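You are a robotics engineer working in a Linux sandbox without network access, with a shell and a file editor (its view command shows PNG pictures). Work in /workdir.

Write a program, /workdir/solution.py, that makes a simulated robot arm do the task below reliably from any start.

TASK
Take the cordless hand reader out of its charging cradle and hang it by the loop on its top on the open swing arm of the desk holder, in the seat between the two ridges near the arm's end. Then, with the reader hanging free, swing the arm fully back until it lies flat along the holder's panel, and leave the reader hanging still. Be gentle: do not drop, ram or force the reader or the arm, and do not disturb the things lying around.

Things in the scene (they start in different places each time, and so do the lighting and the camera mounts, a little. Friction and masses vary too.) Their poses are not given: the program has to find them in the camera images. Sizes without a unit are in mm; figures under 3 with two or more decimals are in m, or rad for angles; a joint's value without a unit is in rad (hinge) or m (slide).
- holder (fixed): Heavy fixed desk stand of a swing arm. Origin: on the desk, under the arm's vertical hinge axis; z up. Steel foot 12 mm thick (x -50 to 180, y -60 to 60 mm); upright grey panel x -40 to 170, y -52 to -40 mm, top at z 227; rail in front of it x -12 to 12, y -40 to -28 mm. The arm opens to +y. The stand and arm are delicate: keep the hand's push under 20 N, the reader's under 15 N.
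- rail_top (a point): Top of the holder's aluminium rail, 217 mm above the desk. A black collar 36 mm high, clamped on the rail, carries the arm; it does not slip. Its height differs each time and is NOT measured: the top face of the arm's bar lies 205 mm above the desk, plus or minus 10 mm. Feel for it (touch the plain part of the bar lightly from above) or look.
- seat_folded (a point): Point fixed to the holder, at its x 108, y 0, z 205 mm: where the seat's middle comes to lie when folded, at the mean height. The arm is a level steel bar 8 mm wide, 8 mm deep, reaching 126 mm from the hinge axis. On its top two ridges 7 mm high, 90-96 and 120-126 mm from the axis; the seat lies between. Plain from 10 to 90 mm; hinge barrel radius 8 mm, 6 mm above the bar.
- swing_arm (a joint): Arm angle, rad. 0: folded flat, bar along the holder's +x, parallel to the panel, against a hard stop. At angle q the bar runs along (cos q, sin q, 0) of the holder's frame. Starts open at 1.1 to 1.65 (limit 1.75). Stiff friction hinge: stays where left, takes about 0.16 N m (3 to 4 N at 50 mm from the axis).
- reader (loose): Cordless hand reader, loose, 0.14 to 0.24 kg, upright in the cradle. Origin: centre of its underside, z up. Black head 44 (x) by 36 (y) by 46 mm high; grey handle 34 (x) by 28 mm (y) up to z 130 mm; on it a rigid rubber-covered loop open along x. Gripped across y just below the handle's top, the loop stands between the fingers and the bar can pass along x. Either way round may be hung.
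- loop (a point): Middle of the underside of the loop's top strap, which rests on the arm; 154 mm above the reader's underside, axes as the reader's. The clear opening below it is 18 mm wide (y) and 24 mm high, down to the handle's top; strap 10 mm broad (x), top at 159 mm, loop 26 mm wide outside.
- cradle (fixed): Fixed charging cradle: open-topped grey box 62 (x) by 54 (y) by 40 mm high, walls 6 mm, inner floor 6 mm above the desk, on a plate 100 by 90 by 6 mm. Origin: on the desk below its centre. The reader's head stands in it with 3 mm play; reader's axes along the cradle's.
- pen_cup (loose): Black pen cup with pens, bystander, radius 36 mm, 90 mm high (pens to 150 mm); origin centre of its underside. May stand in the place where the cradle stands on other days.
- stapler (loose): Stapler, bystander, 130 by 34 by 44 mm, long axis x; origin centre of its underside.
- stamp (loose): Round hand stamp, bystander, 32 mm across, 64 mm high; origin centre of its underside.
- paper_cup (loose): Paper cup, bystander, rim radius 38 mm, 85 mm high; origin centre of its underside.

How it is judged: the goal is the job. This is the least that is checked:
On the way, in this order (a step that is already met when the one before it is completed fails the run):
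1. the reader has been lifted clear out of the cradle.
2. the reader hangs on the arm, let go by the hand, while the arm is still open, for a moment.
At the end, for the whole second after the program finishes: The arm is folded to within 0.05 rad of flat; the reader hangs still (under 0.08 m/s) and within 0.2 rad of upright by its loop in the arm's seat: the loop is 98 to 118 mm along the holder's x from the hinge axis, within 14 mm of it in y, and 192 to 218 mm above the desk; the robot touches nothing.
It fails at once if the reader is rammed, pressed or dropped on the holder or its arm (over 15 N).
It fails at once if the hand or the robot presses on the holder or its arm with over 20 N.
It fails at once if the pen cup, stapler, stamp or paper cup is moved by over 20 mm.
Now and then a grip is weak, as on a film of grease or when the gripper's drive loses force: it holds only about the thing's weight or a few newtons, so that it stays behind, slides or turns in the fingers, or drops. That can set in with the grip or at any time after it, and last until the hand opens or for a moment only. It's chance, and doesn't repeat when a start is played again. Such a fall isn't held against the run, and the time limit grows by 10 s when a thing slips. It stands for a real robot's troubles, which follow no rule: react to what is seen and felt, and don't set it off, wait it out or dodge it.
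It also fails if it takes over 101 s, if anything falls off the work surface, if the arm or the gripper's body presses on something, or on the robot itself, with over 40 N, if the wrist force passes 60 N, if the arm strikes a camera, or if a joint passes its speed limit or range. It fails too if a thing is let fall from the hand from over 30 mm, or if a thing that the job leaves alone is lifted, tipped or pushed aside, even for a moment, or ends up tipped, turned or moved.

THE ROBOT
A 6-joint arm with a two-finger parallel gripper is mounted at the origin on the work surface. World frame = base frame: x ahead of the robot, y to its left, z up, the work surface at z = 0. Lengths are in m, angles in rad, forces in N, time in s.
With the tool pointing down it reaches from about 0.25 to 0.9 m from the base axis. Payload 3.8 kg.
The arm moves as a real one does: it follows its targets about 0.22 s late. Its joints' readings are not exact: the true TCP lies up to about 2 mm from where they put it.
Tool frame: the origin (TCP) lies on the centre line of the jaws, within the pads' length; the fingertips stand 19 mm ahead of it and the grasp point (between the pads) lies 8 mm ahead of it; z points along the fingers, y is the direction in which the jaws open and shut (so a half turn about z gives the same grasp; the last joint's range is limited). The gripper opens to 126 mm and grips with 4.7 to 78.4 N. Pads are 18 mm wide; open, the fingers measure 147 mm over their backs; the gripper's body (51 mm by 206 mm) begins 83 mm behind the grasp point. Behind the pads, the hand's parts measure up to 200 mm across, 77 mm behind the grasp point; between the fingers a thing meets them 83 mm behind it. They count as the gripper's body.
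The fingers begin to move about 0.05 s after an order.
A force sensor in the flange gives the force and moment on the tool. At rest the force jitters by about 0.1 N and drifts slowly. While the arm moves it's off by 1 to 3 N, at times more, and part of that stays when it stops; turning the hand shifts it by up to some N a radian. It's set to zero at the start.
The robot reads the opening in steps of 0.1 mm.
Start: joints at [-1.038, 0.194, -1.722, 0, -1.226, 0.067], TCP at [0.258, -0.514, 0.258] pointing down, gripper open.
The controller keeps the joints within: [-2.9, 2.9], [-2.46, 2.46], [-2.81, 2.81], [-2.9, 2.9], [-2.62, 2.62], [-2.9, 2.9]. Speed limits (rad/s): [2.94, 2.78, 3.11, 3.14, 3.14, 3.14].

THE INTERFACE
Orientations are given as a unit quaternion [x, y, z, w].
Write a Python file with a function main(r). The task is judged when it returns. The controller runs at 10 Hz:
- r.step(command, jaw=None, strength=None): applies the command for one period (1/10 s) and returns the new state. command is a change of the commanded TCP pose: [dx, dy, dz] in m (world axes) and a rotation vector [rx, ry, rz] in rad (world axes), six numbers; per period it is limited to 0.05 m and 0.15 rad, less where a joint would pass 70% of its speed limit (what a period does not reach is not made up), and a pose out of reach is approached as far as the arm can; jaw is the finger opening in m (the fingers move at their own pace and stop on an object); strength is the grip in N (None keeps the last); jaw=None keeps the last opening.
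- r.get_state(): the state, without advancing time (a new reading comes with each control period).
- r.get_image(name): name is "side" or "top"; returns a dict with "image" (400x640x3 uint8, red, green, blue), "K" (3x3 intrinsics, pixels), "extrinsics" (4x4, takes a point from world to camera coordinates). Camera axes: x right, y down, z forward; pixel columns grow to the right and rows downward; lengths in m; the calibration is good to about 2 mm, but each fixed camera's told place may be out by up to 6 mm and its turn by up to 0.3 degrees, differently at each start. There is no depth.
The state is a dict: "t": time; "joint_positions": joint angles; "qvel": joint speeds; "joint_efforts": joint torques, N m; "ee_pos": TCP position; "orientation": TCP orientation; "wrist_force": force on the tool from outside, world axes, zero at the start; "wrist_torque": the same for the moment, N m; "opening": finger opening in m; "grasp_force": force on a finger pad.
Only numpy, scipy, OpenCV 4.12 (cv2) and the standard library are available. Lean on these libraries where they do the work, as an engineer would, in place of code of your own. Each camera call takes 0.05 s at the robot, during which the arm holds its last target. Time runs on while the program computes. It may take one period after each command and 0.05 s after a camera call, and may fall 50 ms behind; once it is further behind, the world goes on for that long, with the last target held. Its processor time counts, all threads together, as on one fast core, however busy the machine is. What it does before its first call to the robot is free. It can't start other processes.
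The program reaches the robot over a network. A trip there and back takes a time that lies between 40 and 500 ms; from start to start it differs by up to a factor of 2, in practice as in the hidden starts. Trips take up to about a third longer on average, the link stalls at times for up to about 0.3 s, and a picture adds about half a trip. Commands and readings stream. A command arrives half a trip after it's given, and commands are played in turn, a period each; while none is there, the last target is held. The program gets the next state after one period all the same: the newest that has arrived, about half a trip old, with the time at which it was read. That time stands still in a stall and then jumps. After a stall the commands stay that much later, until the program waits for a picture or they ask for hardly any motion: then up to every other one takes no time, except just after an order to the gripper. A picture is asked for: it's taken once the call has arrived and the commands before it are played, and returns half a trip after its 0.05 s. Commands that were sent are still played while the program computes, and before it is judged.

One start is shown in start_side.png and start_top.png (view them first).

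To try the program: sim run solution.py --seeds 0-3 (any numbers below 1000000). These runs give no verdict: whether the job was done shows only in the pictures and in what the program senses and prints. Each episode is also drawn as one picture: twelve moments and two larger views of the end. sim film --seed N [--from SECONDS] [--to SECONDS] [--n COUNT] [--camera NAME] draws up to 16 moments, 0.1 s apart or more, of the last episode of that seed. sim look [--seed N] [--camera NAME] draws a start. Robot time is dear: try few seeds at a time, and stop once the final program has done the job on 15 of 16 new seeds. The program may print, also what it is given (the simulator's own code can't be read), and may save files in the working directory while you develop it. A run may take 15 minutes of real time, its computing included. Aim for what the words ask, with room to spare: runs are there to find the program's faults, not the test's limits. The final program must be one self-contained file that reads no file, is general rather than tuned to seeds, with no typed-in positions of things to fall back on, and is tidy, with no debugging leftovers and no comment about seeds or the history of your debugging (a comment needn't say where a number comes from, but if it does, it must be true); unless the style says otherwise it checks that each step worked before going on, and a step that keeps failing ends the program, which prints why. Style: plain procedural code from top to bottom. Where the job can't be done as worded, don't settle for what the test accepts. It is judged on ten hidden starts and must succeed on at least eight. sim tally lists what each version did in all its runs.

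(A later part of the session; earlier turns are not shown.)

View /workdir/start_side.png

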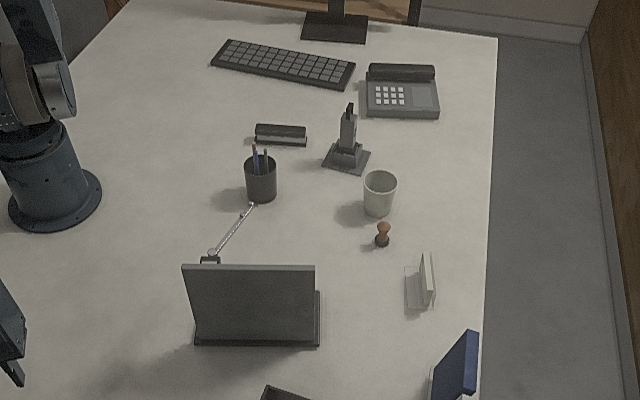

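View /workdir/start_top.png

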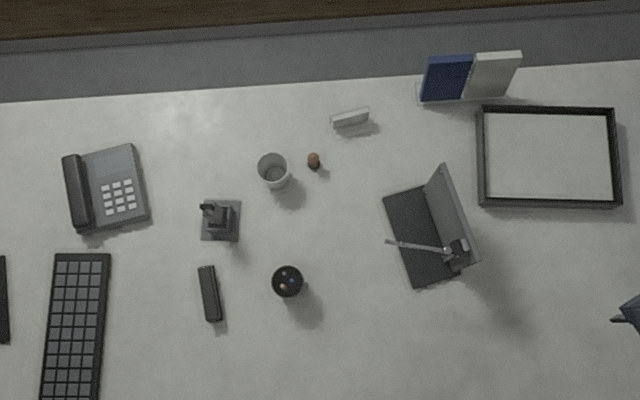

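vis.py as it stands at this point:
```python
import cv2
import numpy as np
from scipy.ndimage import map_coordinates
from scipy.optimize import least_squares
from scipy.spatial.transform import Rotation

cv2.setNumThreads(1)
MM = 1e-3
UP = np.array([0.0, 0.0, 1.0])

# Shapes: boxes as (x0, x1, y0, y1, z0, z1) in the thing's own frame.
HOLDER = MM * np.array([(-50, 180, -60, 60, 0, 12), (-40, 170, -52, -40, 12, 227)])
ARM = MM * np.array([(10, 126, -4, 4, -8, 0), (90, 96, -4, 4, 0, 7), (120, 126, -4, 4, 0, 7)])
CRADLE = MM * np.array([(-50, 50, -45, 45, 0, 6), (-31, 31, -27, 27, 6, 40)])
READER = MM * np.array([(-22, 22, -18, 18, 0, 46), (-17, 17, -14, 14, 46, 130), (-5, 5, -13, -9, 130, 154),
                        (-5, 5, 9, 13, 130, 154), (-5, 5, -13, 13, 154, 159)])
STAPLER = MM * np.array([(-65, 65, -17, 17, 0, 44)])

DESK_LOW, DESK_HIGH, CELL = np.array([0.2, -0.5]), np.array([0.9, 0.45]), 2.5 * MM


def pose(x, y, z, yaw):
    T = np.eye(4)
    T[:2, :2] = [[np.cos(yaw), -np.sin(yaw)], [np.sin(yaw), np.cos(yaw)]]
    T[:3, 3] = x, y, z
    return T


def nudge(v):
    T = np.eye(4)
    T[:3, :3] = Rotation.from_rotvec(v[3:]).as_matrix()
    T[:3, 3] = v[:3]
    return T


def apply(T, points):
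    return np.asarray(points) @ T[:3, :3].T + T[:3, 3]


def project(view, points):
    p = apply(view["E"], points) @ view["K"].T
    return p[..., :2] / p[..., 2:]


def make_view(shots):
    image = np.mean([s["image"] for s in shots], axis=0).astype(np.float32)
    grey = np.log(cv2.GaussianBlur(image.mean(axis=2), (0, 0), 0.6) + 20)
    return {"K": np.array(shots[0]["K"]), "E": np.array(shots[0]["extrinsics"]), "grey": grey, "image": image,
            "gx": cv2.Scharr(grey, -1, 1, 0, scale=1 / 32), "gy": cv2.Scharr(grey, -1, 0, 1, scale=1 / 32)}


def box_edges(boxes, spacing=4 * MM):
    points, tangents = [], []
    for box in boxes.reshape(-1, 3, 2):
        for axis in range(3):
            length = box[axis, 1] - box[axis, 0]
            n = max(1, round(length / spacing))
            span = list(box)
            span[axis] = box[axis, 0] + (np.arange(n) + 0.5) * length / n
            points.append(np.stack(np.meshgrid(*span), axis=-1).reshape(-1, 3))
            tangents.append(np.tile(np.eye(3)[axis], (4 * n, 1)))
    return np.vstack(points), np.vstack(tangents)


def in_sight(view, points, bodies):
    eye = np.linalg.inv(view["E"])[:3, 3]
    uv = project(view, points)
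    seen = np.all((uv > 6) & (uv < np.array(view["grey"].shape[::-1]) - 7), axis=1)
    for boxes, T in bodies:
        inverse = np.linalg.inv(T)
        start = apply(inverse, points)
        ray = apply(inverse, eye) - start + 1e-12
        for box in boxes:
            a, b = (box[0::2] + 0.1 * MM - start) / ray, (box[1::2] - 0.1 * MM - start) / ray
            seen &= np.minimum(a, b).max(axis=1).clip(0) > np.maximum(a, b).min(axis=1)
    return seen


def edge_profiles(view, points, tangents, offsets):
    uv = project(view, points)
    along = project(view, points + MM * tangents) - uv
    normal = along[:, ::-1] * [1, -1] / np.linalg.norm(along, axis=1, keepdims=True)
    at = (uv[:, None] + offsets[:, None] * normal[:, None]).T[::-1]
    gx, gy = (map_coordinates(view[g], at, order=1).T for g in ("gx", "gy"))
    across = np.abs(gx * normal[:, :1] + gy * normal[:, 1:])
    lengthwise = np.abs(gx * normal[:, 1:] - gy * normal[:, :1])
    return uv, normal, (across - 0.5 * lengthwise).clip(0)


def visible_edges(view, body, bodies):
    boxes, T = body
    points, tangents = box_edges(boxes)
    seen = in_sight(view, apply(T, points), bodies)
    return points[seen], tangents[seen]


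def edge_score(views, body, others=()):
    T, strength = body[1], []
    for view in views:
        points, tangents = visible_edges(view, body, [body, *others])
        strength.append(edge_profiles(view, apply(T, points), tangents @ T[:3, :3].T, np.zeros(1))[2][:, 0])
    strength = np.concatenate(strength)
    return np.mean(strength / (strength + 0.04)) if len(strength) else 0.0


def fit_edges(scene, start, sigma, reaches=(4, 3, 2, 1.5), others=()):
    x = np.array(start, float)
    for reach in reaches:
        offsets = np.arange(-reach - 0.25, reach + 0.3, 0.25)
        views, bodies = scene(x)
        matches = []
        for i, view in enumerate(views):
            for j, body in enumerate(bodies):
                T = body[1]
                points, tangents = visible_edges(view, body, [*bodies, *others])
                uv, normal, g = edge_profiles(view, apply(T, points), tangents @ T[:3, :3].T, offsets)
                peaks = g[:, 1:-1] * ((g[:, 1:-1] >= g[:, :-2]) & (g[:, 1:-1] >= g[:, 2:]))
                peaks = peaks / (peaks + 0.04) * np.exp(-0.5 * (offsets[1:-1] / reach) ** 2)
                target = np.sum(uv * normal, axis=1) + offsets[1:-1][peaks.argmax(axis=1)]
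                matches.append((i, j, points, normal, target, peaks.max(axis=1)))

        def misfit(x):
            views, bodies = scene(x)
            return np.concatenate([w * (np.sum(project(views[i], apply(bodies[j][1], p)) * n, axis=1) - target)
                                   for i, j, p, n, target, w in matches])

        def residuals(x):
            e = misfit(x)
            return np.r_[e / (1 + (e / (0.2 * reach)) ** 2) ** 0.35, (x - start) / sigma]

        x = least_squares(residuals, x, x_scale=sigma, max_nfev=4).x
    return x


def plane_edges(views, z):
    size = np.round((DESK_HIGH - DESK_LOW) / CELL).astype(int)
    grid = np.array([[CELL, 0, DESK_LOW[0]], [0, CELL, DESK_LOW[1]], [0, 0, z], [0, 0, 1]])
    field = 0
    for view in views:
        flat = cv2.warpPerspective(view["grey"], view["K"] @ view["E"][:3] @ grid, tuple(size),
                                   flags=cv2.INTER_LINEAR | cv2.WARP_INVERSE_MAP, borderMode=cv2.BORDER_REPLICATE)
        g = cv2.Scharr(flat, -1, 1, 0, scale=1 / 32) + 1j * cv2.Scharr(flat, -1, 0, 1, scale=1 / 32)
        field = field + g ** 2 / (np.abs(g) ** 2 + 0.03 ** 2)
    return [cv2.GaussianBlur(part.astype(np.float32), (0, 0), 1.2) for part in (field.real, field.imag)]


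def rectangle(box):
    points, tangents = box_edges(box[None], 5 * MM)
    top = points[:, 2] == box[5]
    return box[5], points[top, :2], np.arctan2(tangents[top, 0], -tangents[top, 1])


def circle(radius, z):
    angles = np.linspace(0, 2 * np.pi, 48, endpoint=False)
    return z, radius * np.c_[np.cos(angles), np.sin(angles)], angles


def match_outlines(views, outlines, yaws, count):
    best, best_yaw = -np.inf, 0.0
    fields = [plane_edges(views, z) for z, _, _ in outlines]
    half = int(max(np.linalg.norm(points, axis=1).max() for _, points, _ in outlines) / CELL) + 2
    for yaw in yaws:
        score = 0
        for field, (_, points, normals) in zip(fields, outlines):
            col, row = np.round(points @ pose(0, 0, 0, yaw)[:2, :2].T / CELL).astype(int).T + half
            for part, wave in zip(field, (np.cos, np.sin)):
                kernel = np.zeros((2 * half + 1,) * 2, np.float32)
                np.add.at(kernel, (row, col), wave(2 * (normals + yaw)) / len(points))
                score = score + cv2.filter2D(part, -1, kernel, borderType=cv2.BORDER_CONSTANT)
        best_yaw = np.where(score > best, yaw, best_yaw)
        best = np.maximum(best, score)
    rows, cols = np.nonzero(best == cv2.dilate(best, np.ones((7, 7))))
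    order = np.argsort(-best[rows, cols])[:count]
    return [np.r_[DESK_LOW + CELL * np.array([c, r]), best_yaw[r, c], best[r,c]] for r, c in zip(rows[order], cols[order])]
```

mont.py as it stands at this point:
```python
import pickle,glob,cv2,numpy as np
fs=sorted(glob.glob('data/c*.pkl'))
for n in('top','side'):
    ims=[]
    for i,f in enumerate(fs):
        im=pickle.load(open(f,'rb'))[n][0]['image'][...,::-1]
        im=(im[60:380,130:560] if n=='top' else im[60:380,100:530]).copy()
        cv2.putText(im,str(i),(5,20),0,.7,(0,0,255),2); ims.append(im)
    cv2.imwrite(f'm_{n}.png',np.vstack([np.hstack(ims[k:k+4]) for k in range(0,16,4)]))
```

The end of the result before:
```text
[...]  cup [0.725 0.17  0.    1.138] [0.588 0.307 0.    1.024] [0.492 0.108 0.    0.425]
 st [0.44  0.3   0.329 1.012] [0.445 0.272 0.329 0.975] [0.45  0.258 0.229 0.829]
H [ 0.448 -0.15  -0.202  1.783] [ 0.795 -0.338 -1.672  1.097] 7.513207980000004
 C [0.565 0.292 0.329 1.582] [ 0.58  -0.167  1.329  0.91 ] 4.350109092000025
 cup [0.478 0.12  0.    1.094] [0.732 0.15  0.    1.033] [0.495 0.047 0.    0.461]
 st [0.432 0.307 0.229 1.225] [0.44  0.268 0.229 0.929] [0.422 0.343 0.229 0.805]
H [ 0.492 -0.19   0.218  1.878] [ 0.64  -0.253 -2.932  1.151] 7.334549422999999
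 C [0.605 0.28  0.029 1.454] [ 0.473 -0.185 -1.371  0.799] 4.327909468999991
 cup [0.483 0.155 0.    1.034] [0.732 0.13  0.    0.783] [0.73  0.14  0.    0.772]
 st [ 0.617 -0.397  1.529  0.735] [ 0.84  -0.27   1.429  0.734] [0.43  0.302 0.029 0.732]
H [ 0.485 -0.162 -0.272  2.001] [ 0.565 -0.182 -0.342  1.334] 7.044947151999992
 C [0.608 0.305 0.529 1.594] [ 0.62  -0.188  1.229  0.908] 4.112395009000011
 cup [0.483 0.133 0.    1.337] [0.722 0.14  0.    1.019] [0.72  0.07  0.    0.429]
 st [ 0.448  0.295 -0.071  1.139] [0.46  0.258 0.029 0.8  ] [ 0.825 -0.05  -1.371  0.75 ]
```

```bash
cd /workdir; python3 - <<'E'
s=open('vis.py').read()
s=s[:s.index('def rectangle')].replace('2.5 * MM','3 * MM').replace('(0, 0), 1.2)','(0, 0), 1.0)')
s+='''def rectangle(box):
    points, tangents = box_edges(box[None], 12 * MM)
    top = points[:, 2] == box[5]
    return box[5], points[top, :2], np.arctan2(tangents[top, 0], -tangents[top, 1])


def circle(radius, z):
    angles = np.linspace(0, 2 * np.pi, 32, endpoint=False)
    return z, radius * np.c_[np.cos(angles), np.sin(angles)], angles


def match_outlines(views, outlines, yaws, count, apart=20 * MM):
    pad = int(max(np.linalg.norm(points, axis=1).max() for _, points, _ in outlines) / CELL) + 2
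    fields = [[np.pad(part, pad) for part in plane_edges(views, z)] for z, _, _ in outlines]
    height, width = np.array(fields[0][0].shape) - 2 * pad
    scores = np.zeros((len(yaws), height, width), np.float32)
    for score, yaw in zip(scores, yaws):
        for (cos_part, sin_part), (_, points, normals) in zip(fields, outlines):
            cells = np.round(points @ pose(0, 0, 0, yaw)[:2, :2].T / CELL).astype(int) + pad
            for normal in np.unique(normals):
                angle = 2 * (normal + yaw)
                facing = cv2.addWeighted(cos_part, np.cos(angle) / len(points), sin_part, np.sin(angle) / len(points), 0)
                for col, row in cells[normals == normal]:
                    score += facing[row:row + height, col:col + width]
    best, found = scores.max(axis=0), []
    for _ in range(count):
        col, row = cv2.minMaxLoc(best)[3]
        found.append(np.r_[DESK_LOW + CELL * np.array([col, row]), yaws[scores[:, row, col].argmax()]])
        cv2.circle(best, (col, row), int(apart / CELL), -1, -1)
    return found


def find_rigid(views, boxes, outlines, yaws):
    fits = []
    for guess in match_outlines(views, outlines, yaws, 3, 40 * MM):
        def scene(x):
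            return shifted(views, x[3:]), [(boxes, pose(x[0], x[1], 0, x[2]))]
        x = fit_edges(scene, np.r_[guess, np.zeros(12)], np.r_[0.02, 0.02, 0.2, CAMERA_SIGMA], (4, 2))
        moved, (body,) = scene(x)
        fits.append((edge_score(moved, body), x))
    print([round(f[0],2) for f in fits],end=' ')
    return max(fits, key=lambda fit: fit[0])


CAMERA_SIGMA = np.tile([2 * MM] * 3 + [0.002] * 3, 2)


def shifted(views, errors):
    return [dict(view, E=nudge(e) @ view["E"]) for view, e in zip(views, errors.reshape(-1, 6))]


def survey(views):
    s1, holder = find_rigid(views, HOLDER, [rectangle(b) for b in HOLDER], np.arange(-np.pi, np.pi, 0.06))
    s2, cradle = find_rigid(views, np.vstack([CRADLE, READER + 6 * MM * np.array([0, 0, 0, 0, 1, 1])]),
                           [rectangle(b) for b in CRADLE], np.arange(-np.pi / 2, np.pi / 2, 0.1))
    moved = shifted(views, holder[3:])
    s3, q, h = max((edge_score(moved, (ARM, pose(*holder[:2], h, holder[2] + q))), q, h)
               for q in np.arange(1.0, 1.76, 0.02) for h in MM * np.arange(195, 216, 4))

    def scene(x):
        return shifted(views, x[11:]), [(HOLDER, pose(*x[:2], 0, x[2])), (ARM, pose(*x[:2], x[4], x[2] + x[3])),
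                                        (CRADLE, pose(*x[5:7], 0, x[7])), (READER, pose(*x[5:7], 6 * MM, x[7]) @ pose(*x[8:10], 0, x[10]))]
    x = fit_edges(scene, np.r_[holder[:3], q, h, cradle[:3], 0, 0, 0, np.zeros(12)],
                  np.r_[0.02, 0.02, 0.2, 0.1, 0.01, 0.02, 0.02, 0.2, MM, MM, 0.03, CAMERA_SIGMA], (5, 3, 2, 1.5, 1.5))
    print(round(s3,2),x[:5],x[5:8],x[8:10]*1e3,x[10:11],x[11:]*1e3)
    return scene(x)
'''
open('vis.py','w').write(s)
E
cat > t2.py <<'E'
import pickle,glob,time
from vis import *
np.set_printoptions(precision=3,suppress=True,linewidth=250)
def overlay(v,bodies,c,w,S=400):
    u=project(v,c); x0,y0=(u-w).astype(int); k=S/(2*w)
    M=np.array([[k,0,-k*x0],[0,k,-k*y0]],float)
    im=cv2.warpAffine(np.clip(v['image'][...,::-1]*1.25,0,255).astype(np.uint8),M,(S,S),flags=cv2.INTER_CUBIC)
    for b in bodies:
        p,_=visible_edges(v,b,bodies)
        for q in project(v,apply(b[1],p)): cv2.circle(im,tuple(np.round((q-[x0,y0])*k).astype(int)),1,(0,0,255),-1)
    return im
if __name__=='__main__':
  rows=[]
  for f in sorted(glob.glob('data/c*.pkl')):
    d=pickle.load(open(f,'rb')); V=[make_view(d[n]) for n in('top','side')]
    t=time.process_time()
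    V,B=survey(V); print('   t',time.process_time()-t,[round(edge_score([v],b,B),2) for b in B for v in V])
    rows.append(np.hstack([overlay(v,B,c,w) for c,w in((apply(B[0][1],[.05,.03,.14]),85),(apply(B[2][1],[0,0,.07]),48)) for v in V]))
  for k in range(4): cv2.imwrite(f'o{k}.png',np.vstack(rows[4*k:4*k+4]))
E
OMP_NUM_THREADS=1 python3 t2.py
```

View /workdir/o0.png

```text
[np.float64(0.64), np.float64(0.2), np.float64(0.19)] [np.float64(0.54), np.float64(0.15), np.float64(0.17)] 0.61 [ 0.468 -0.146  0.265  1.271  0.195] [ 0.487  0.142 -0.468] [ 0.344 -0.307] [0.006] [-0.463  0.28   0.939 -1.206 -0.974 -0.359 -0.048  0.423 -0.236 -1.417  0.506  0.104]
   t 2.53007076 [np.float64(0.68), np.float64(0.61), np.float64(0.64), np.float64(0.61), np.float64(0.61), np.float64(0.37), np.float64(0.66), np.float64(0.52)]
[np.float64(0.65), np.float64(0.4), np.float64(0.36)] [np.float64(0.61), np.float64(0.2), np.float64(0.23)] 0.64 [ 0.482 -0.198 -0.296  1.55   0.212] [0.477 0.156 0.434] [ 0.121 -0.209] [0.008] [ 0.442 -1.91   0.69   1.525  0.783  0.193 -1.868  1.552  2.813  1.422 -1.539 -0.915]
   t 1.7539113259999999 [np.float64(0.62), np.float64(0.69), np.float64(0.63), np.float64(0.7), np.float64(0.63), np.float64(0.69), np.float64(0.48), np.float64(0.72)]
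[np.float64(0.67), np.float64(0.37), np.float64(0.29)] [np.float64(0.61), np.float64(0.26), np.float64(0.24)] 0.59 [ 0.458 -0.197 -0.253  1.45   0.21 ] [0.458 0.116 0.165] [-0.553 -0.718] [0.002] [ 0.776 -0.013  0.749  0.169  0.832  0.918  0.072  0.591  1.791  0.52   0.236 -1.335]
   t 2.224222662999999 [np.float64(0.59), np.float64(0.76), np.float64(0.67), np.float64(0.53), np.float64(0.62), np.float64(0.64), np.float64(0.54), np.float64(0.65)]
[np.float64(0.69), np.float64(0.33), np.float64(0.34)] [np.float64(0.64), np.float64(0.28), np.float64(0.23)] 0.57 [ 0.438 -0.202  0.045  1.153  0.205] [ 0.591  0.291 -0.388] [0.067 0.341] [-0.008] [ 1.935  0.188 -0.459 -0.656  2.713 -1.275  0.628  1.111  3.774 -2.419  1.415  0.956]
   t 2.1871288559999993 [np.float64(0.63), np.float64(0.76), np.float64(0.66), np.float64(0.46), np.float64(0.61), np.float64(0.67), np.float64(0.58), np.float64(0.71)]
[np.float64(0.67), np.float64(0.35), np.float64(0.23)] [np.float64(0.61), np.float64(0.28), np.float64(0.22)] 0.64 [ 0.473 -0.193 -0.081  1.653  0.207] [ 0.571  0.307 -0.385] [-0.177  0.153] [-0.008] [ 2.049  0.273  0.447 -0.744  2.472 -1.643  0.579  1.235  3.947  0.137  2.431  0.436]
   t 2.1659413819999997 [np.float64(0.65), np.float64(0.73), np.float64(0.65), np.float64(0.67), np.float64(0.55), np.float64(0.63), np.float64(0.56), np.float64(0.67)]
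[np.float64(0.68), np.float64(0.38), np.float64(0.19)] [np.float64(0.62), np.float64(0.3), np.float64(0.27)] 0.68 [ 0.492 -0.161 -0.136  1.142  0.203] [0.462 0.116 0.502] [-0.22   1.428] [-0.008] [ 0.625  0.022  1.087  1.061  1.503  1.533  0.045  1.532  2.45   0.501 -0.454 -1.928]
   t 1.8398604600000006 [np.float64(0.62), np.float64(0.72), np.float64(0.66), np.float64(0.71), np.float64(0.62), np.float64(0.73), np.float64(0.52), np.float64(0.68)]
[np.float64(0.73), np.float64(0.53), np.float64(0.34)] [np.float64(0.66), np.float64(0.17), np.float64(0.3)] 0.59 [ 0.478 -0.156 -0.166  1.276  0.212] [ 0.581  0.282 -0.029] [0.291 0.186] [0.005] [ 1.246 -0.364  1.489  0.272  1.675 -0.342 -0.516  0.846  2.691  0.648  0.061 -0.369]
   t 2.4042425749999996 [np.float64(0.67), np.float64(0.79), np.float64(0.62), np.float64(0.58), np.float64(0.69), np.float64(0.69), np.float64(0.59), np.float64(0.63)]
[np.float64(0.72), np.float64(0.43), np.float64(0.38)] [np.float64(0.56), np.float64(0.3), np.float64(0.19)] 0.56 [ 0.503 -0.183 -0.263  1.456  0.201] [0.485 0.121 0.041] [ 0.247 -0.414] [0.02] [-0.208  0.474  2.316 -0.865  0.58   1.586 -0.075  2.149  1.822  0.476 -0.493 -2.056]
   t 1.9898925179999978 [np.float64(0.74), np.float64(0.71), np.float64(0.63), np.float64(0.53), np.float64(0.61), np.float64(0.6), np.float64(0.45), np.float64(0.6)]
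[np.float64(0.55), np.float64(0.25), np.float64(0.28)] [np.float64(0.45), np.float64(0.25), np.float64(0.22)] 0.46 [ 0.504 -0.202  0.164  1.502  0.221] [0.596 0.276 1.513] [-0.622 -0.065] [0.009] [-1.226 -0.499  1.841  0.693 -1.83  -0.452 -1.167 -1.521 -2.842  0.242 -0.273 -0.353]
   t 2.0989806520000016 [np.float64(0.61), np.float64(0.49), np.float64(0.67), np.float64(0.58), np.float64(0.54), np.float64(0.49), np.float64(0.36), np.float64(0.38)]
[np.float64(0.72), np.float64(0.24), np.float64(0.36)] [np.float64(0.59), np.float64(0.22), np.float64(0.25)] 0.72 [ 0.456 -0.153  0.169  1.588  0.203] [ 0.583  0.278 -0.014] [-0.227  0.276] [0.011] [ 0.188 -0.386  0.997  0.361  0.244 -0.699 -0.514  2.146  2.596 -1.044 -0.741  1.133]
   t 2.252157568000001 [np.float64(0.75), np.float64(0.7), np.float64(0.72), np.float64(0.73), np.float64(0.56), np.float64(0.58), np.float64(0.57), np.float64(0.64)]
[np.float64(0.62), np.float64(0.37), np.float64(0.33)] [np.float64(0.57), np.float64(0.19), np.float64(0.24)] 0.57 [ 0.506 -0.201 -0.218  1.379  0.193] [0.61  0.286 0.452] [ 0.257 -0.251] [0.] [ 2.003 -0.417  0.023 -0.012  1.594  1.183  0.033 -0.552  2.382  3.24  -0.301 -0.991]
   t 1.987105376999999 [np.float64(0.68), np.float64(0.57), np.float64(0.59), np.float64(0.46), np.float64(0.58), np.float64(0.61), np.float64(0.5), np.float64(0.61)]
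[np.float64(0.69), np.float64(0.42), np.float64(0.36)] [np.float64(0.58), np.float64(0.21), np.float64(0.36)] 0.6 [ 0.438 -0.185 -0.285  1.191  0.215] [0.441 0.119 0.132] [ 0.259 -0.098] [0.019] [ 0.403  1.048  1.418 -1.713  0.664  0.419  0.795  1.547  1.878  0.802  1.359 -1.096]
   t 2.177291856 [np.float64(0.69), np.float64(0.7), np.float64(0.66), np.float64(0.55), np.float64(0.6), np.float64(0.62), np.float64(0.51), np.float64(0.59)]
[np.float64(0.65), np.float64(0.23), np.float64(0.3)] [np.float64(0.48), np.float64(0.19), np.float64(0.21)] 0.63 [ 0.5   -0.157 -0.146  1.15   0.214] [0.477 0.114 0.492] [-0.213 -0.335] [-0.004] [ 0.155 -1.658  0.877  1.983  0.535  1.143 -1.731  0.476  1.244  1.314 -2.987 -0.662]
   t 2.2228634990000025 [np.float64(0.61), np.float64(0.74), np.float64(0.6), np.float64(0.69), np.float64(0.54), np.float64(0.66), np.float64(0.45), np.float64(0.69)]
[np.float64(0.67), np.float64(0.36), np.float64(0.33)] [np.float64(0.61), np.float64(0.28), np.float64(0.23)] 0.57 [ 0.448 -0.15  -0.199  1.298  0.201] [0.567 0.294 0.354] [0.028 0.127] [-0.021] [ 0.326 -1.203  0.193  1.397 -0.444  2.564 -1.041  1.502  2.393  0.798 -2.353 -2.179]
   t 1.8531525990000013 [np.float64(0.69), np.float64(0.67), np.float64(0.65), np.float64(0.47), np.float64(0.62), np.float64(0.64), np.float64(0.52), np.float64(0.68)]
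[np.float64(0.68), np.float64(0.51), np.float64(0.22)] [np.float64(0.55), np.float64(0.22), np.float64(0.41)] 0.68 [ 0.494 -0.19   0.215  1.459  0.2  ] [0.604 0.277 0.066] [ 0.056 -0.203] [0.011] [-0.256 -0.696 -0.093 -0.347 -0.297 -1.627 -0.712  0.627  0.418 -1.574  0.344  1.084]
   t 1.958467940999995 [np.float64(0.77), np.float64(0.5), np.float64(0.66), np.float64(0.73), np.float64(0.61), np.float64(0.53), np.float64(0.51), np.float64(0.66)]
[np.float64(0.69), np.float64(0.35), np.float64(0.31)] [np.float64(0.61), np.float64(0.2), np.float64(0.29)] 0.55 [ 0.484 -0.159 -0.289  1.414  0.203] [0.607 0.306 0.472] [ 0.313 -0.152] [-0.009] [ 0.113 -0.548 -0.266  0.306 -0.502 -0.914 -0.474  1.504  1.759 -0.907  0.862  0.03 ]
   t 1.7383924029999989 [np.float64(0.65), np.float64(0.72), np.float64(0.5), np.float64(0.59), np.float64(0.58), np.float64(0.69), np.float64(0.53), np.float64(0.66)]
```

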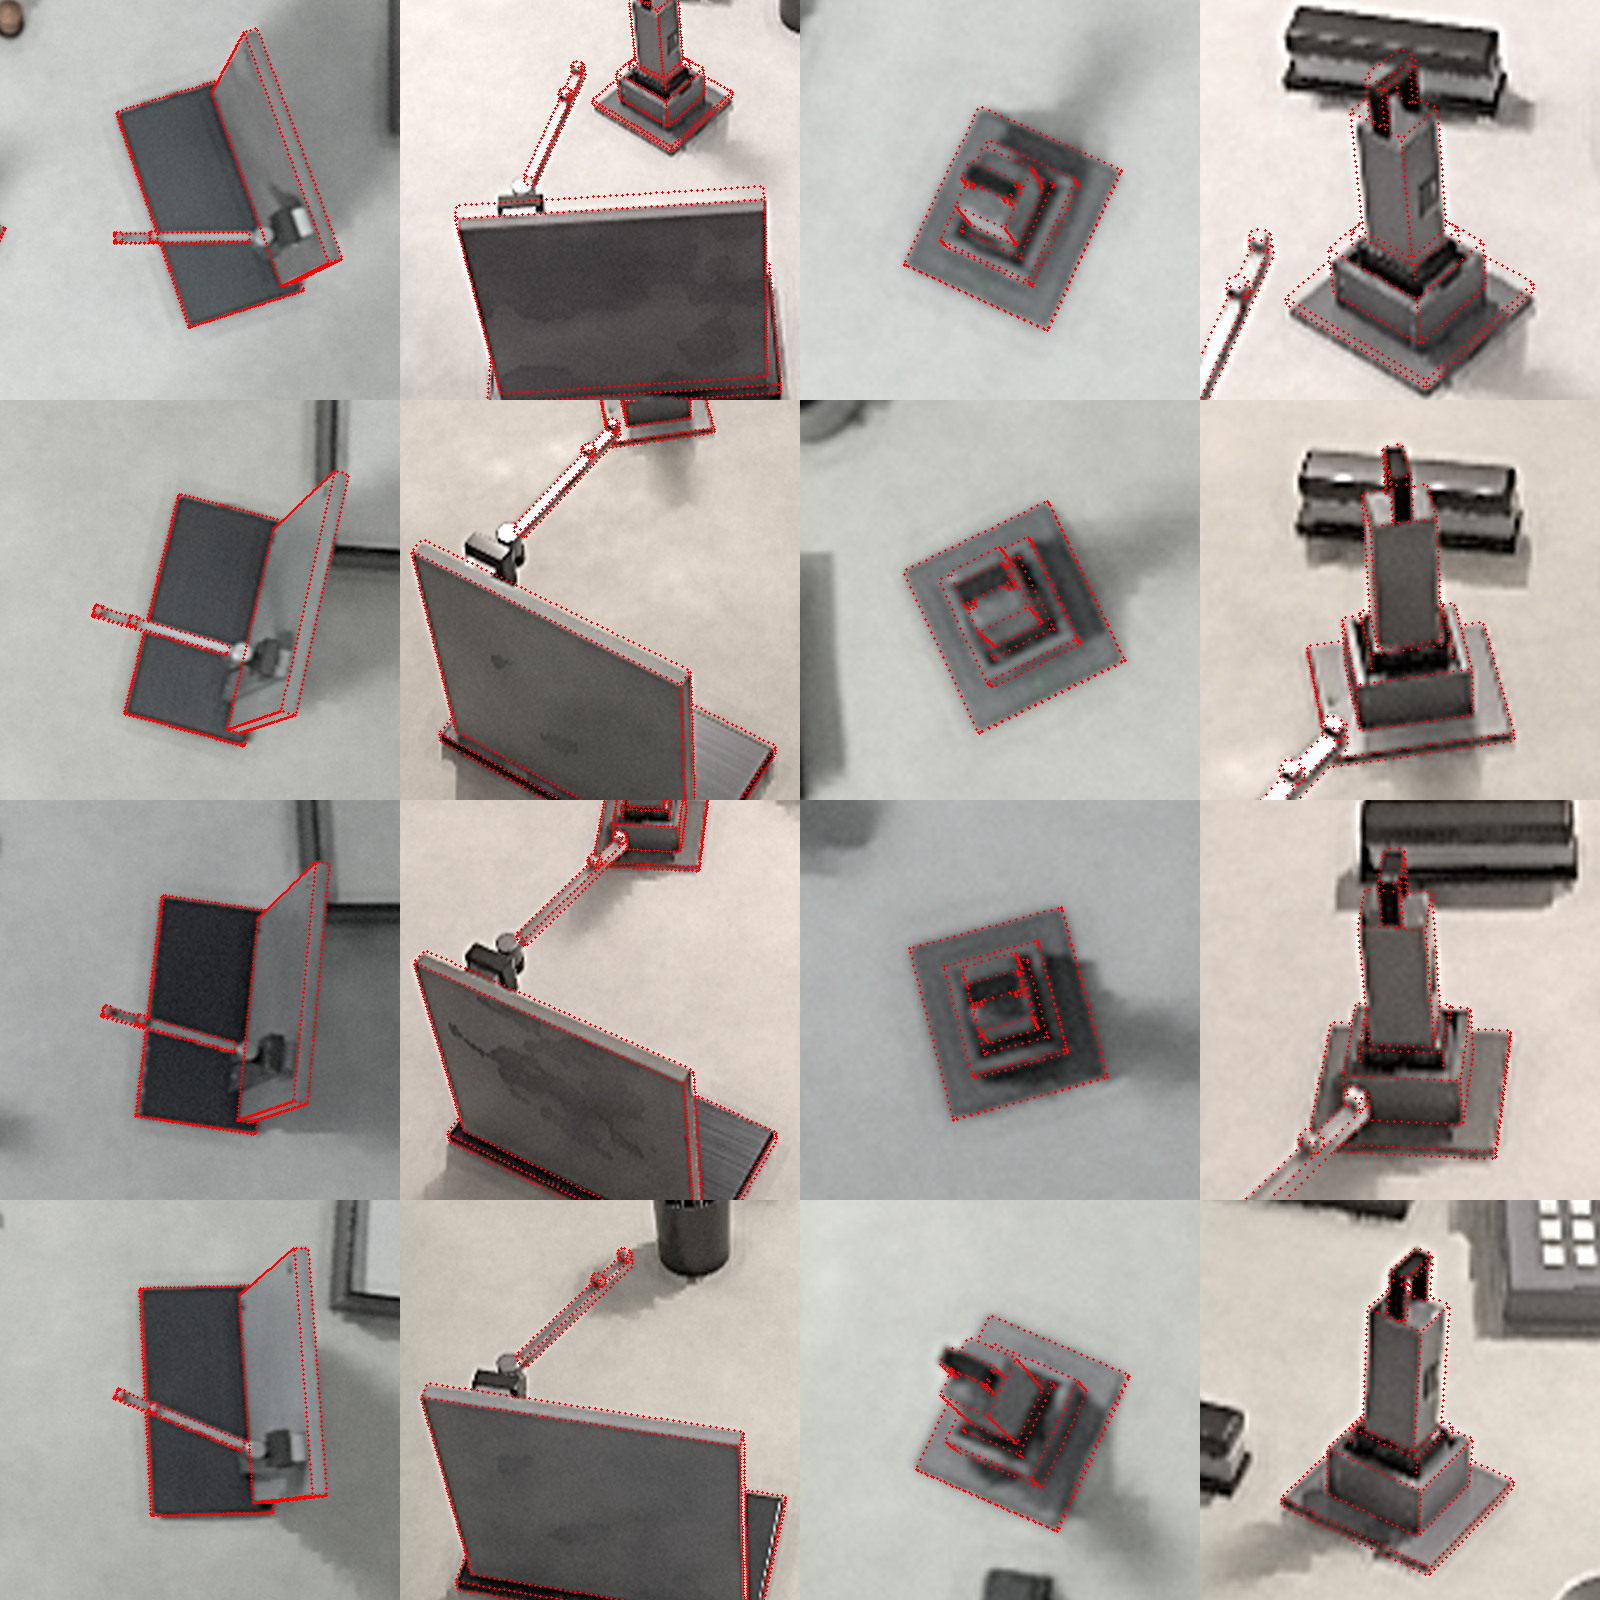

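```bash
cd /workdir; python3 - <<'E'
s=open('vis.py').read()
s=s.replace('''    grey = np.log(cv2.GaussianBlur(image.mean(axis=2), (0, 0), 0.6) + 20)
''','''    grey = cv2.GaussianBlur(image.mean(axis=2), (0, 0), 0.6)
    level = 32 * (cv2.GaussianBlur(grey, (0, 0), 4) + 20)
''').replace('"grey": grey,','"grey": np.log(grey + 20),').replace('cv2.Scharr(grey, -1, 1, 0, scale=1 / 32), "gy": cv2.Scharr(grey, -1, 0, 1, scale=1 / 32)','cv2.Scharr(grey, -1, 1, 0) / level, "gy": cv2.Scharr(grey, -1, 0, 1) / level')
s=s.replace("def fit_edges(scene, start, sigma, reaches=(4, 3, 2, 1.5), others=()):\n    x = np.array(start, float)","def fit_edges(scene, start, prior, sigma, reaches, others=()):\n    x = np.array(start, float)").replace("(x - start) / sigma","(x - prior) / sigma")
s=s[:s.index('def find_rigid')]+'''CAMERA_SIGMA = np.tile([3 * MM] * 3 + [0.0025] * 3, 2)


def shifted(views, errors):
    return [dict(view, E=nudge(e) @ view["E"]) for view, e in zip(views, errors.reshape(-1, 6))]


def best_pan(view, bodies, reach=7):
    """The small turn of a camera that lays the bodies' edges best on its picture."""
    steps = np.arange(-reach, reach + 0.1, 0.5)
    shifts = np.stack(np.meshgrid(steps, steps), axis=-1).reshape(-1, 2)
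    score = 0
    for body in bodies:
        T = body[1]
        points, tangents = visible_edges(view, body, bodies)
        uv, normal = image_edges(view, apply(T, points[::2]), tangents[::2] @ T[:3, :3].T)
        if len(uv):
            g = edge_strength(view, uv[:, None] + shifts, normal)
            score = score + np.sum(g / (g + 0.04), axis=0)
    du, dv = shifts[np.argmax(score)] / view["K"][0, 0]
    return np.array([0, 0, 0, -dv, du, 0])


def find_rigid(views, boxes, guesses):
    fits = []
    for guess in guesses:
        def scene(x):
            return shifted(views, x[3:]), [(boxes, pose(x[0], x[1], 0, x[2]))]
        prior = np.r_[guess, np.zeros(12)]
        start = np.r_[guess, np.ravel([best_pan(view, scene(prior)[1]) for view in views])]
        x = fit_edges(scene, start, prior, np.r_[0.02, 0.02, 0.2, CAMERA_SIGMA], (3, 2))
        moved, (body,) = scene(x)
        fits.append((edge_score(moved, body), x))
    print([float(round(f[0],2)) for f in fits],end=' ')
    return max(fits, key=lambda fit: fit[0])


def survey(views):
    s1, holder = find_rigid(views, HOLDER, match_outlines(views, [rectangle(b) for b in HOLDER], np.arange(-np.pi, np.pi, 0.05), 2, 40 * MM))
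    views0=views
    moved = shifted(views, holder[3:])
    g=match_outlines(moved, [rectangle(b) for b in CRADLE], np.arange(-np.pi / 2, np.pi / 2, 0.08), 2, 40 * MM)
    s2, cradle = find_rigid(moved, np.vstack([CRADLE, READER + 6 * MM * np.array([0, 0, 0, 0, 1, 1])]), [a+[0,0,t] for a in g for t in (0,np.pi/2)])
    s3, q, h = max((edge_score(moved, (ARM, pose(*holder[:2], h, holder[2] + q))), q, h)
               for q in np.arange(1.0, 1.76, 0.02) for h in MM * np.arange(195, 216, 4))

    def scene(x):
        return shifted(views, x[11:]), [(HOLDER, pose(*x[:2], 0, x[2])), (ARM, pose(*x[:2], x[4], x[2] + x[3])),
                                        (CRADLE, pose(*x[5:7], 0, x[7])), (READER, pose(*x[5:7], 6 * MM, x[7]) @ pose(*x[8:10], 0, x[10]))]
    prior=np.r_[holder[:3], q, h, cradle[:3], 0, 0, 0, np.zeros(12)]
    x = fit_edges(scene, np.r_[prior[:11],holder[3:]], prior,
                  np.r_[0.02, 0.02, 0.2, 0.1, 0.01, 0.02, 0.02, 0.2, MM, MM, 0.03, CAMERA_SIGMA], (4, 3, 2, 1.5, 1.5))
    print(round(s3,2),x[:5],x[5:8],x[8:10]*1e3,x[10:11],x[11:]*1e3)
    return scene(x)
'''
a=s.index('def edge_profiles');b=s.index('def visible_edges')
s=s[:a]+'''def image_edges(view, points, tangents):
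    uv = project(view, points)
    along = project(view, points + MM * tangents) - uv
    return uv, along[:, ::-1] * [1, -1] / np.linalg.norm(along, axis=1, keepdims=True)


def edge_strength(view, pixels, normal):
    gx, gy = (map_coordinates(view[g], pixels.T[::-1], order=1).T for g in ("gx", "gy"))
    across = np.abs(gx * normal[:, :1] + gy * normal[:, 1:])
    lengthwise = np.abs(gx * normal[:, 1:] - gy * normal[:, :1])
    return (across - 0.5 * lengthwise).clip(0)


def edge_profiles(view, points, tangents, offsets):
    uv, normal = image_edges(view, points, tangents)
    return uv, normal, edge_strength(view, uv[:, None] + offsets[:, None] * normal[:, None], normal)


'''+s[b:]
open('vis.py','w').write(s)
E
sed -i 's/\[round(edge_score(\[v\],b,B),2) for b in B for v in V\]/np.array([round(edge_score([v],b,B),2) for b in B for v in V])/' t2.py; OMP_NUM_THREADS=1 python3 t2.py
```

View /workdir/o2.png

```text
[0.71, 0.22] [0.63, 0.48, 0.23, 0.2] 0.63 [ 0.469 -0.148  0.263  1.281  0.205] [ 0.488  0.14  -0.469] [0.47  0.239] [0.005] [-1.386  0.908  1.434 -1.752 -1.816 -0.249  0.355  6.279  4.1   -1.298  0.429  0.315]
   t 2.73999796 [0.67 0.76 0.64 0.61 0.6  0.66 0.61 0.62]
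[0.66, 0.4] [0.62, 0.5, 0.26, 0.22] 0.64 [ 0.482 -0.198 -0.296  1.55   0.213] [0.478 0.156 0.436] [ 0.259 -0.19 ] [0.008] [ 0.285 -2.199  1.219  0.873  0.844  0.668 -2.301  2.814  3.89   2.309 -1.7   -1.196]
   t 2.174524761 [0.62 0.7  0.63 0.69 0.63 0.7  0.46 0.71]
[0.65, 0.37] [0.6, 0.49, 0.31, 0.3] 0.59 [ 0.456 -0.195 -0.245  1.434  0.21 ] [0.456 0.118 0.164] [-0.471 -0.536] [0.003] [ 1.932 -0.747  1.612  0.991  1.494  0.728 -0.459  2.511  5.893  0.836  0.853 -2.061]
   t 1.9254633969999997 [0.59 0.7  0.67 0.56 0.61 0.62 0.52 0.64]
[0.68, 0.53] [0.62, 0.47, 0.28, 0.25] 0.57 [ 0.438 -0.201  0.045  1.153  0.205] [ 0.591  0.292 -0.388] [-0.111  0.465] [-0.009] [ 2.622 -0.179 -0.459 -0.706  2.715 -1.777  0.368  1.361  5.084 -2.93   1.532  1.077]
   t 2.0649239720000008 [0.62 0.75 0.66 0.46 0.59 0.66 0.56 0.68]
[0.67, 0.32] [0.6, 0.44, 0.28, 0.26] 0.64 [ 0.472 -0.193 -0.079  1.649  0.209] [ 0.571  0.307 -0.383] [-0.144  0.331] [-0.008] [ 2.655  0.122  1.003 -0.196  2.163 -2.266  0.353  2.362  6.057  0.635  3.34   0.029]
   t 2.805420506999999 [0.65 0.72 0.65 0.63 0.55 0.63 0.56 0.65]
[0.68, 0.39] [0.62, 0.48, 0.31, 0.27] 0.68 [ 0.492 -0.16  -0.134  1.137  0.203] [0.462 0.116 0.5  ] [-0.026  1.329] [-0.007] [ 0.674  0.206  2.547  0.936  1.786  2.195 -0.007  2.35   3.38   0.97  -0.688 -2.822]
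   t 2.826895992999999 [0.62 0.71 0.66 0.72 0.61 0.72 0.5  0.67]
[0.71, 0.52] [0.64, 0.46, 0.19, 0.17] 0.59 [ 0.478 -0.155 -0.165  1.273  0.213] [ 0.581  0.283 -0.027] [0.448 0.211] [0.008] [ 1.814 -0.543  2.346  0.192  1.584 -0.282 -0.801  1.432  4.078  0.937  0.221 -0.644]
   t 2.5541429299999976 [0.66 0.77 0.62 0.56 0.66 0.67 0.55 0.62]
[0.72, 0.43] [0.55, 0.41, 0.29, 0.27] 0.58 [ 0.503 -0.183 -0.26   1.449  0.202] [0.485 0.121 0.043] [ 0.427 -0.253] [0.021] [ 0.038  0.543  4.262 -1.262  0.686  2.218 -0.395  4.018  4.038  1.784 -0.729 -2.91 ]
   t 2.6545089530000006 [0.73 0.7  0.63 0.53 0.6  0.59 0.44 0.58]
[0.66, 0.21] [0.59, 0.43, 0.3, 0.25] 0.64 [ 0.501 -0.195  0.159  1.5    0.213] [ 0.596  0.277 -0.058] [-0.087  0.371] [0.013] [ 0.647 -2.891  2.29   1.661  1.321  1.276 -3.033  2.784  4.917  1.847 -2.44  -1.871]
   t 2.0848235499999994 [0.6  0.72 0.66 0.64 0.6  0.6  0.54 0.62]
[0.72, 0.23] [0.58, 0.43, 0.31, 0.28] 0.71 [ 0.456 -0.153  0.168  1.586  0.204] [ 0.583  0.278 -0.016] [-0.01   0.475] [0.008] [ 0.434 -0.479  1.289 -0.022  0.15  -0.234 -0.648  3.469  4.341 -0.143 -0.923  0.782]
   t 1.5814511849999988 [0.74 0.7  0.72 0.72 0.55 0.58 0.55 0.62]
[0.62, 0.35] [0.57, 0.41, 0.24, 0.21] 0.6 [ 0.505 -0.201 -0.215  1.389  0.198] [0.61  0.286 0.452] [ 0.427 -0.021] [-0.001] [ 2.34  -0.666  0.331 -0.101  1.405  1.258 -0.196  0.008  3.491  3.888 -0.256 -1.375]
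   t 1.7101460010000018 [0.67 0.57 0.6  0.6  0.57 0.6  0.48 0.61]
[0.69, 0.43] [0.56, 0.39, 0.28, 0.24] 0.6 [ 0.438 -0.185 -0.284  1.189  0.215] [0.441 0.119 0.13 ] [ 0.307 -0.008] [0.02] [ 0.576  1.239  2.276 -1.897  0.44   0.752  0.833  2.39   2.934  1.595  1.092 -1.49 ]
   t 1.769451895000003 [0.69 0.7  0.66 0.54 0.6  0.61 0.51 0.57]
[0.66, 0.28] [0.57, 0.43, 0.27, 0.25] 0.65 [ 0.5   -0.156 -0.147  1.149  0.214] [0.477 0.114 0.491] [-0.074 -0.333] [-0.01] [ 0.497 -2.172  0.964  1.821  0.882  1.238 -2.131  0.73   2.064  0.841 -2.764 -0.77 ]
   t 1.6357734189999995 [0.61 0.72 0.6  0.68 0.54 0.64 0.43 0.66]
[0.67, 0.33] [0.61, 0.45, 0.3, 0.28] 0.57 [ 0.448 -0.15  -0.197  1.294  0.202] [0.567 0.294 0.357] [0.163 0.317] [-0.017] [ 0.691 -1.446  0.739  1.267 -0.783  3.102 -1.225  2.751  4.297  1.963 -2.221 -2.728]
   t 2.0494045970000023 [0.68 0.65 0.67 0.47 0.61 0.63 0.5  0.66]
[0.74, 0.59] [0.62, 0.46, 0.26, 0.25] 0.7 [ 0.495 -0.193  0.215  1.458  0.206] [0.605 0.275 0.071] [0.187 0.354] [0.014] [-1.492 -0.613  0.606 -0.88  -1.23  -0.83  -0.987  5.597  3.652  0.135  0.422 -0.109]
   t 1.626273556000001 [0.75 0.74 0.67 0.73 0.6  0.64 0.51 0.73]
[0.67, 0.37] [0.6, 0.44, 0.23, 0.21] 0.55 [ 0.483 -0.159 -0.282  1.406  0.202] [0.606 0.306 0.475] [ 0.596 -0.116] [-0.006] [ 0.819 -1.237 -0.5    0.717 -1.043 -1.118 -1.015  3.409  4.75   0.822  1.974 -0.741]
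   t 1.7882346790000057 [0.65 0.71 0.51 0.6  0.58 0.68 0.52 0.63]
```

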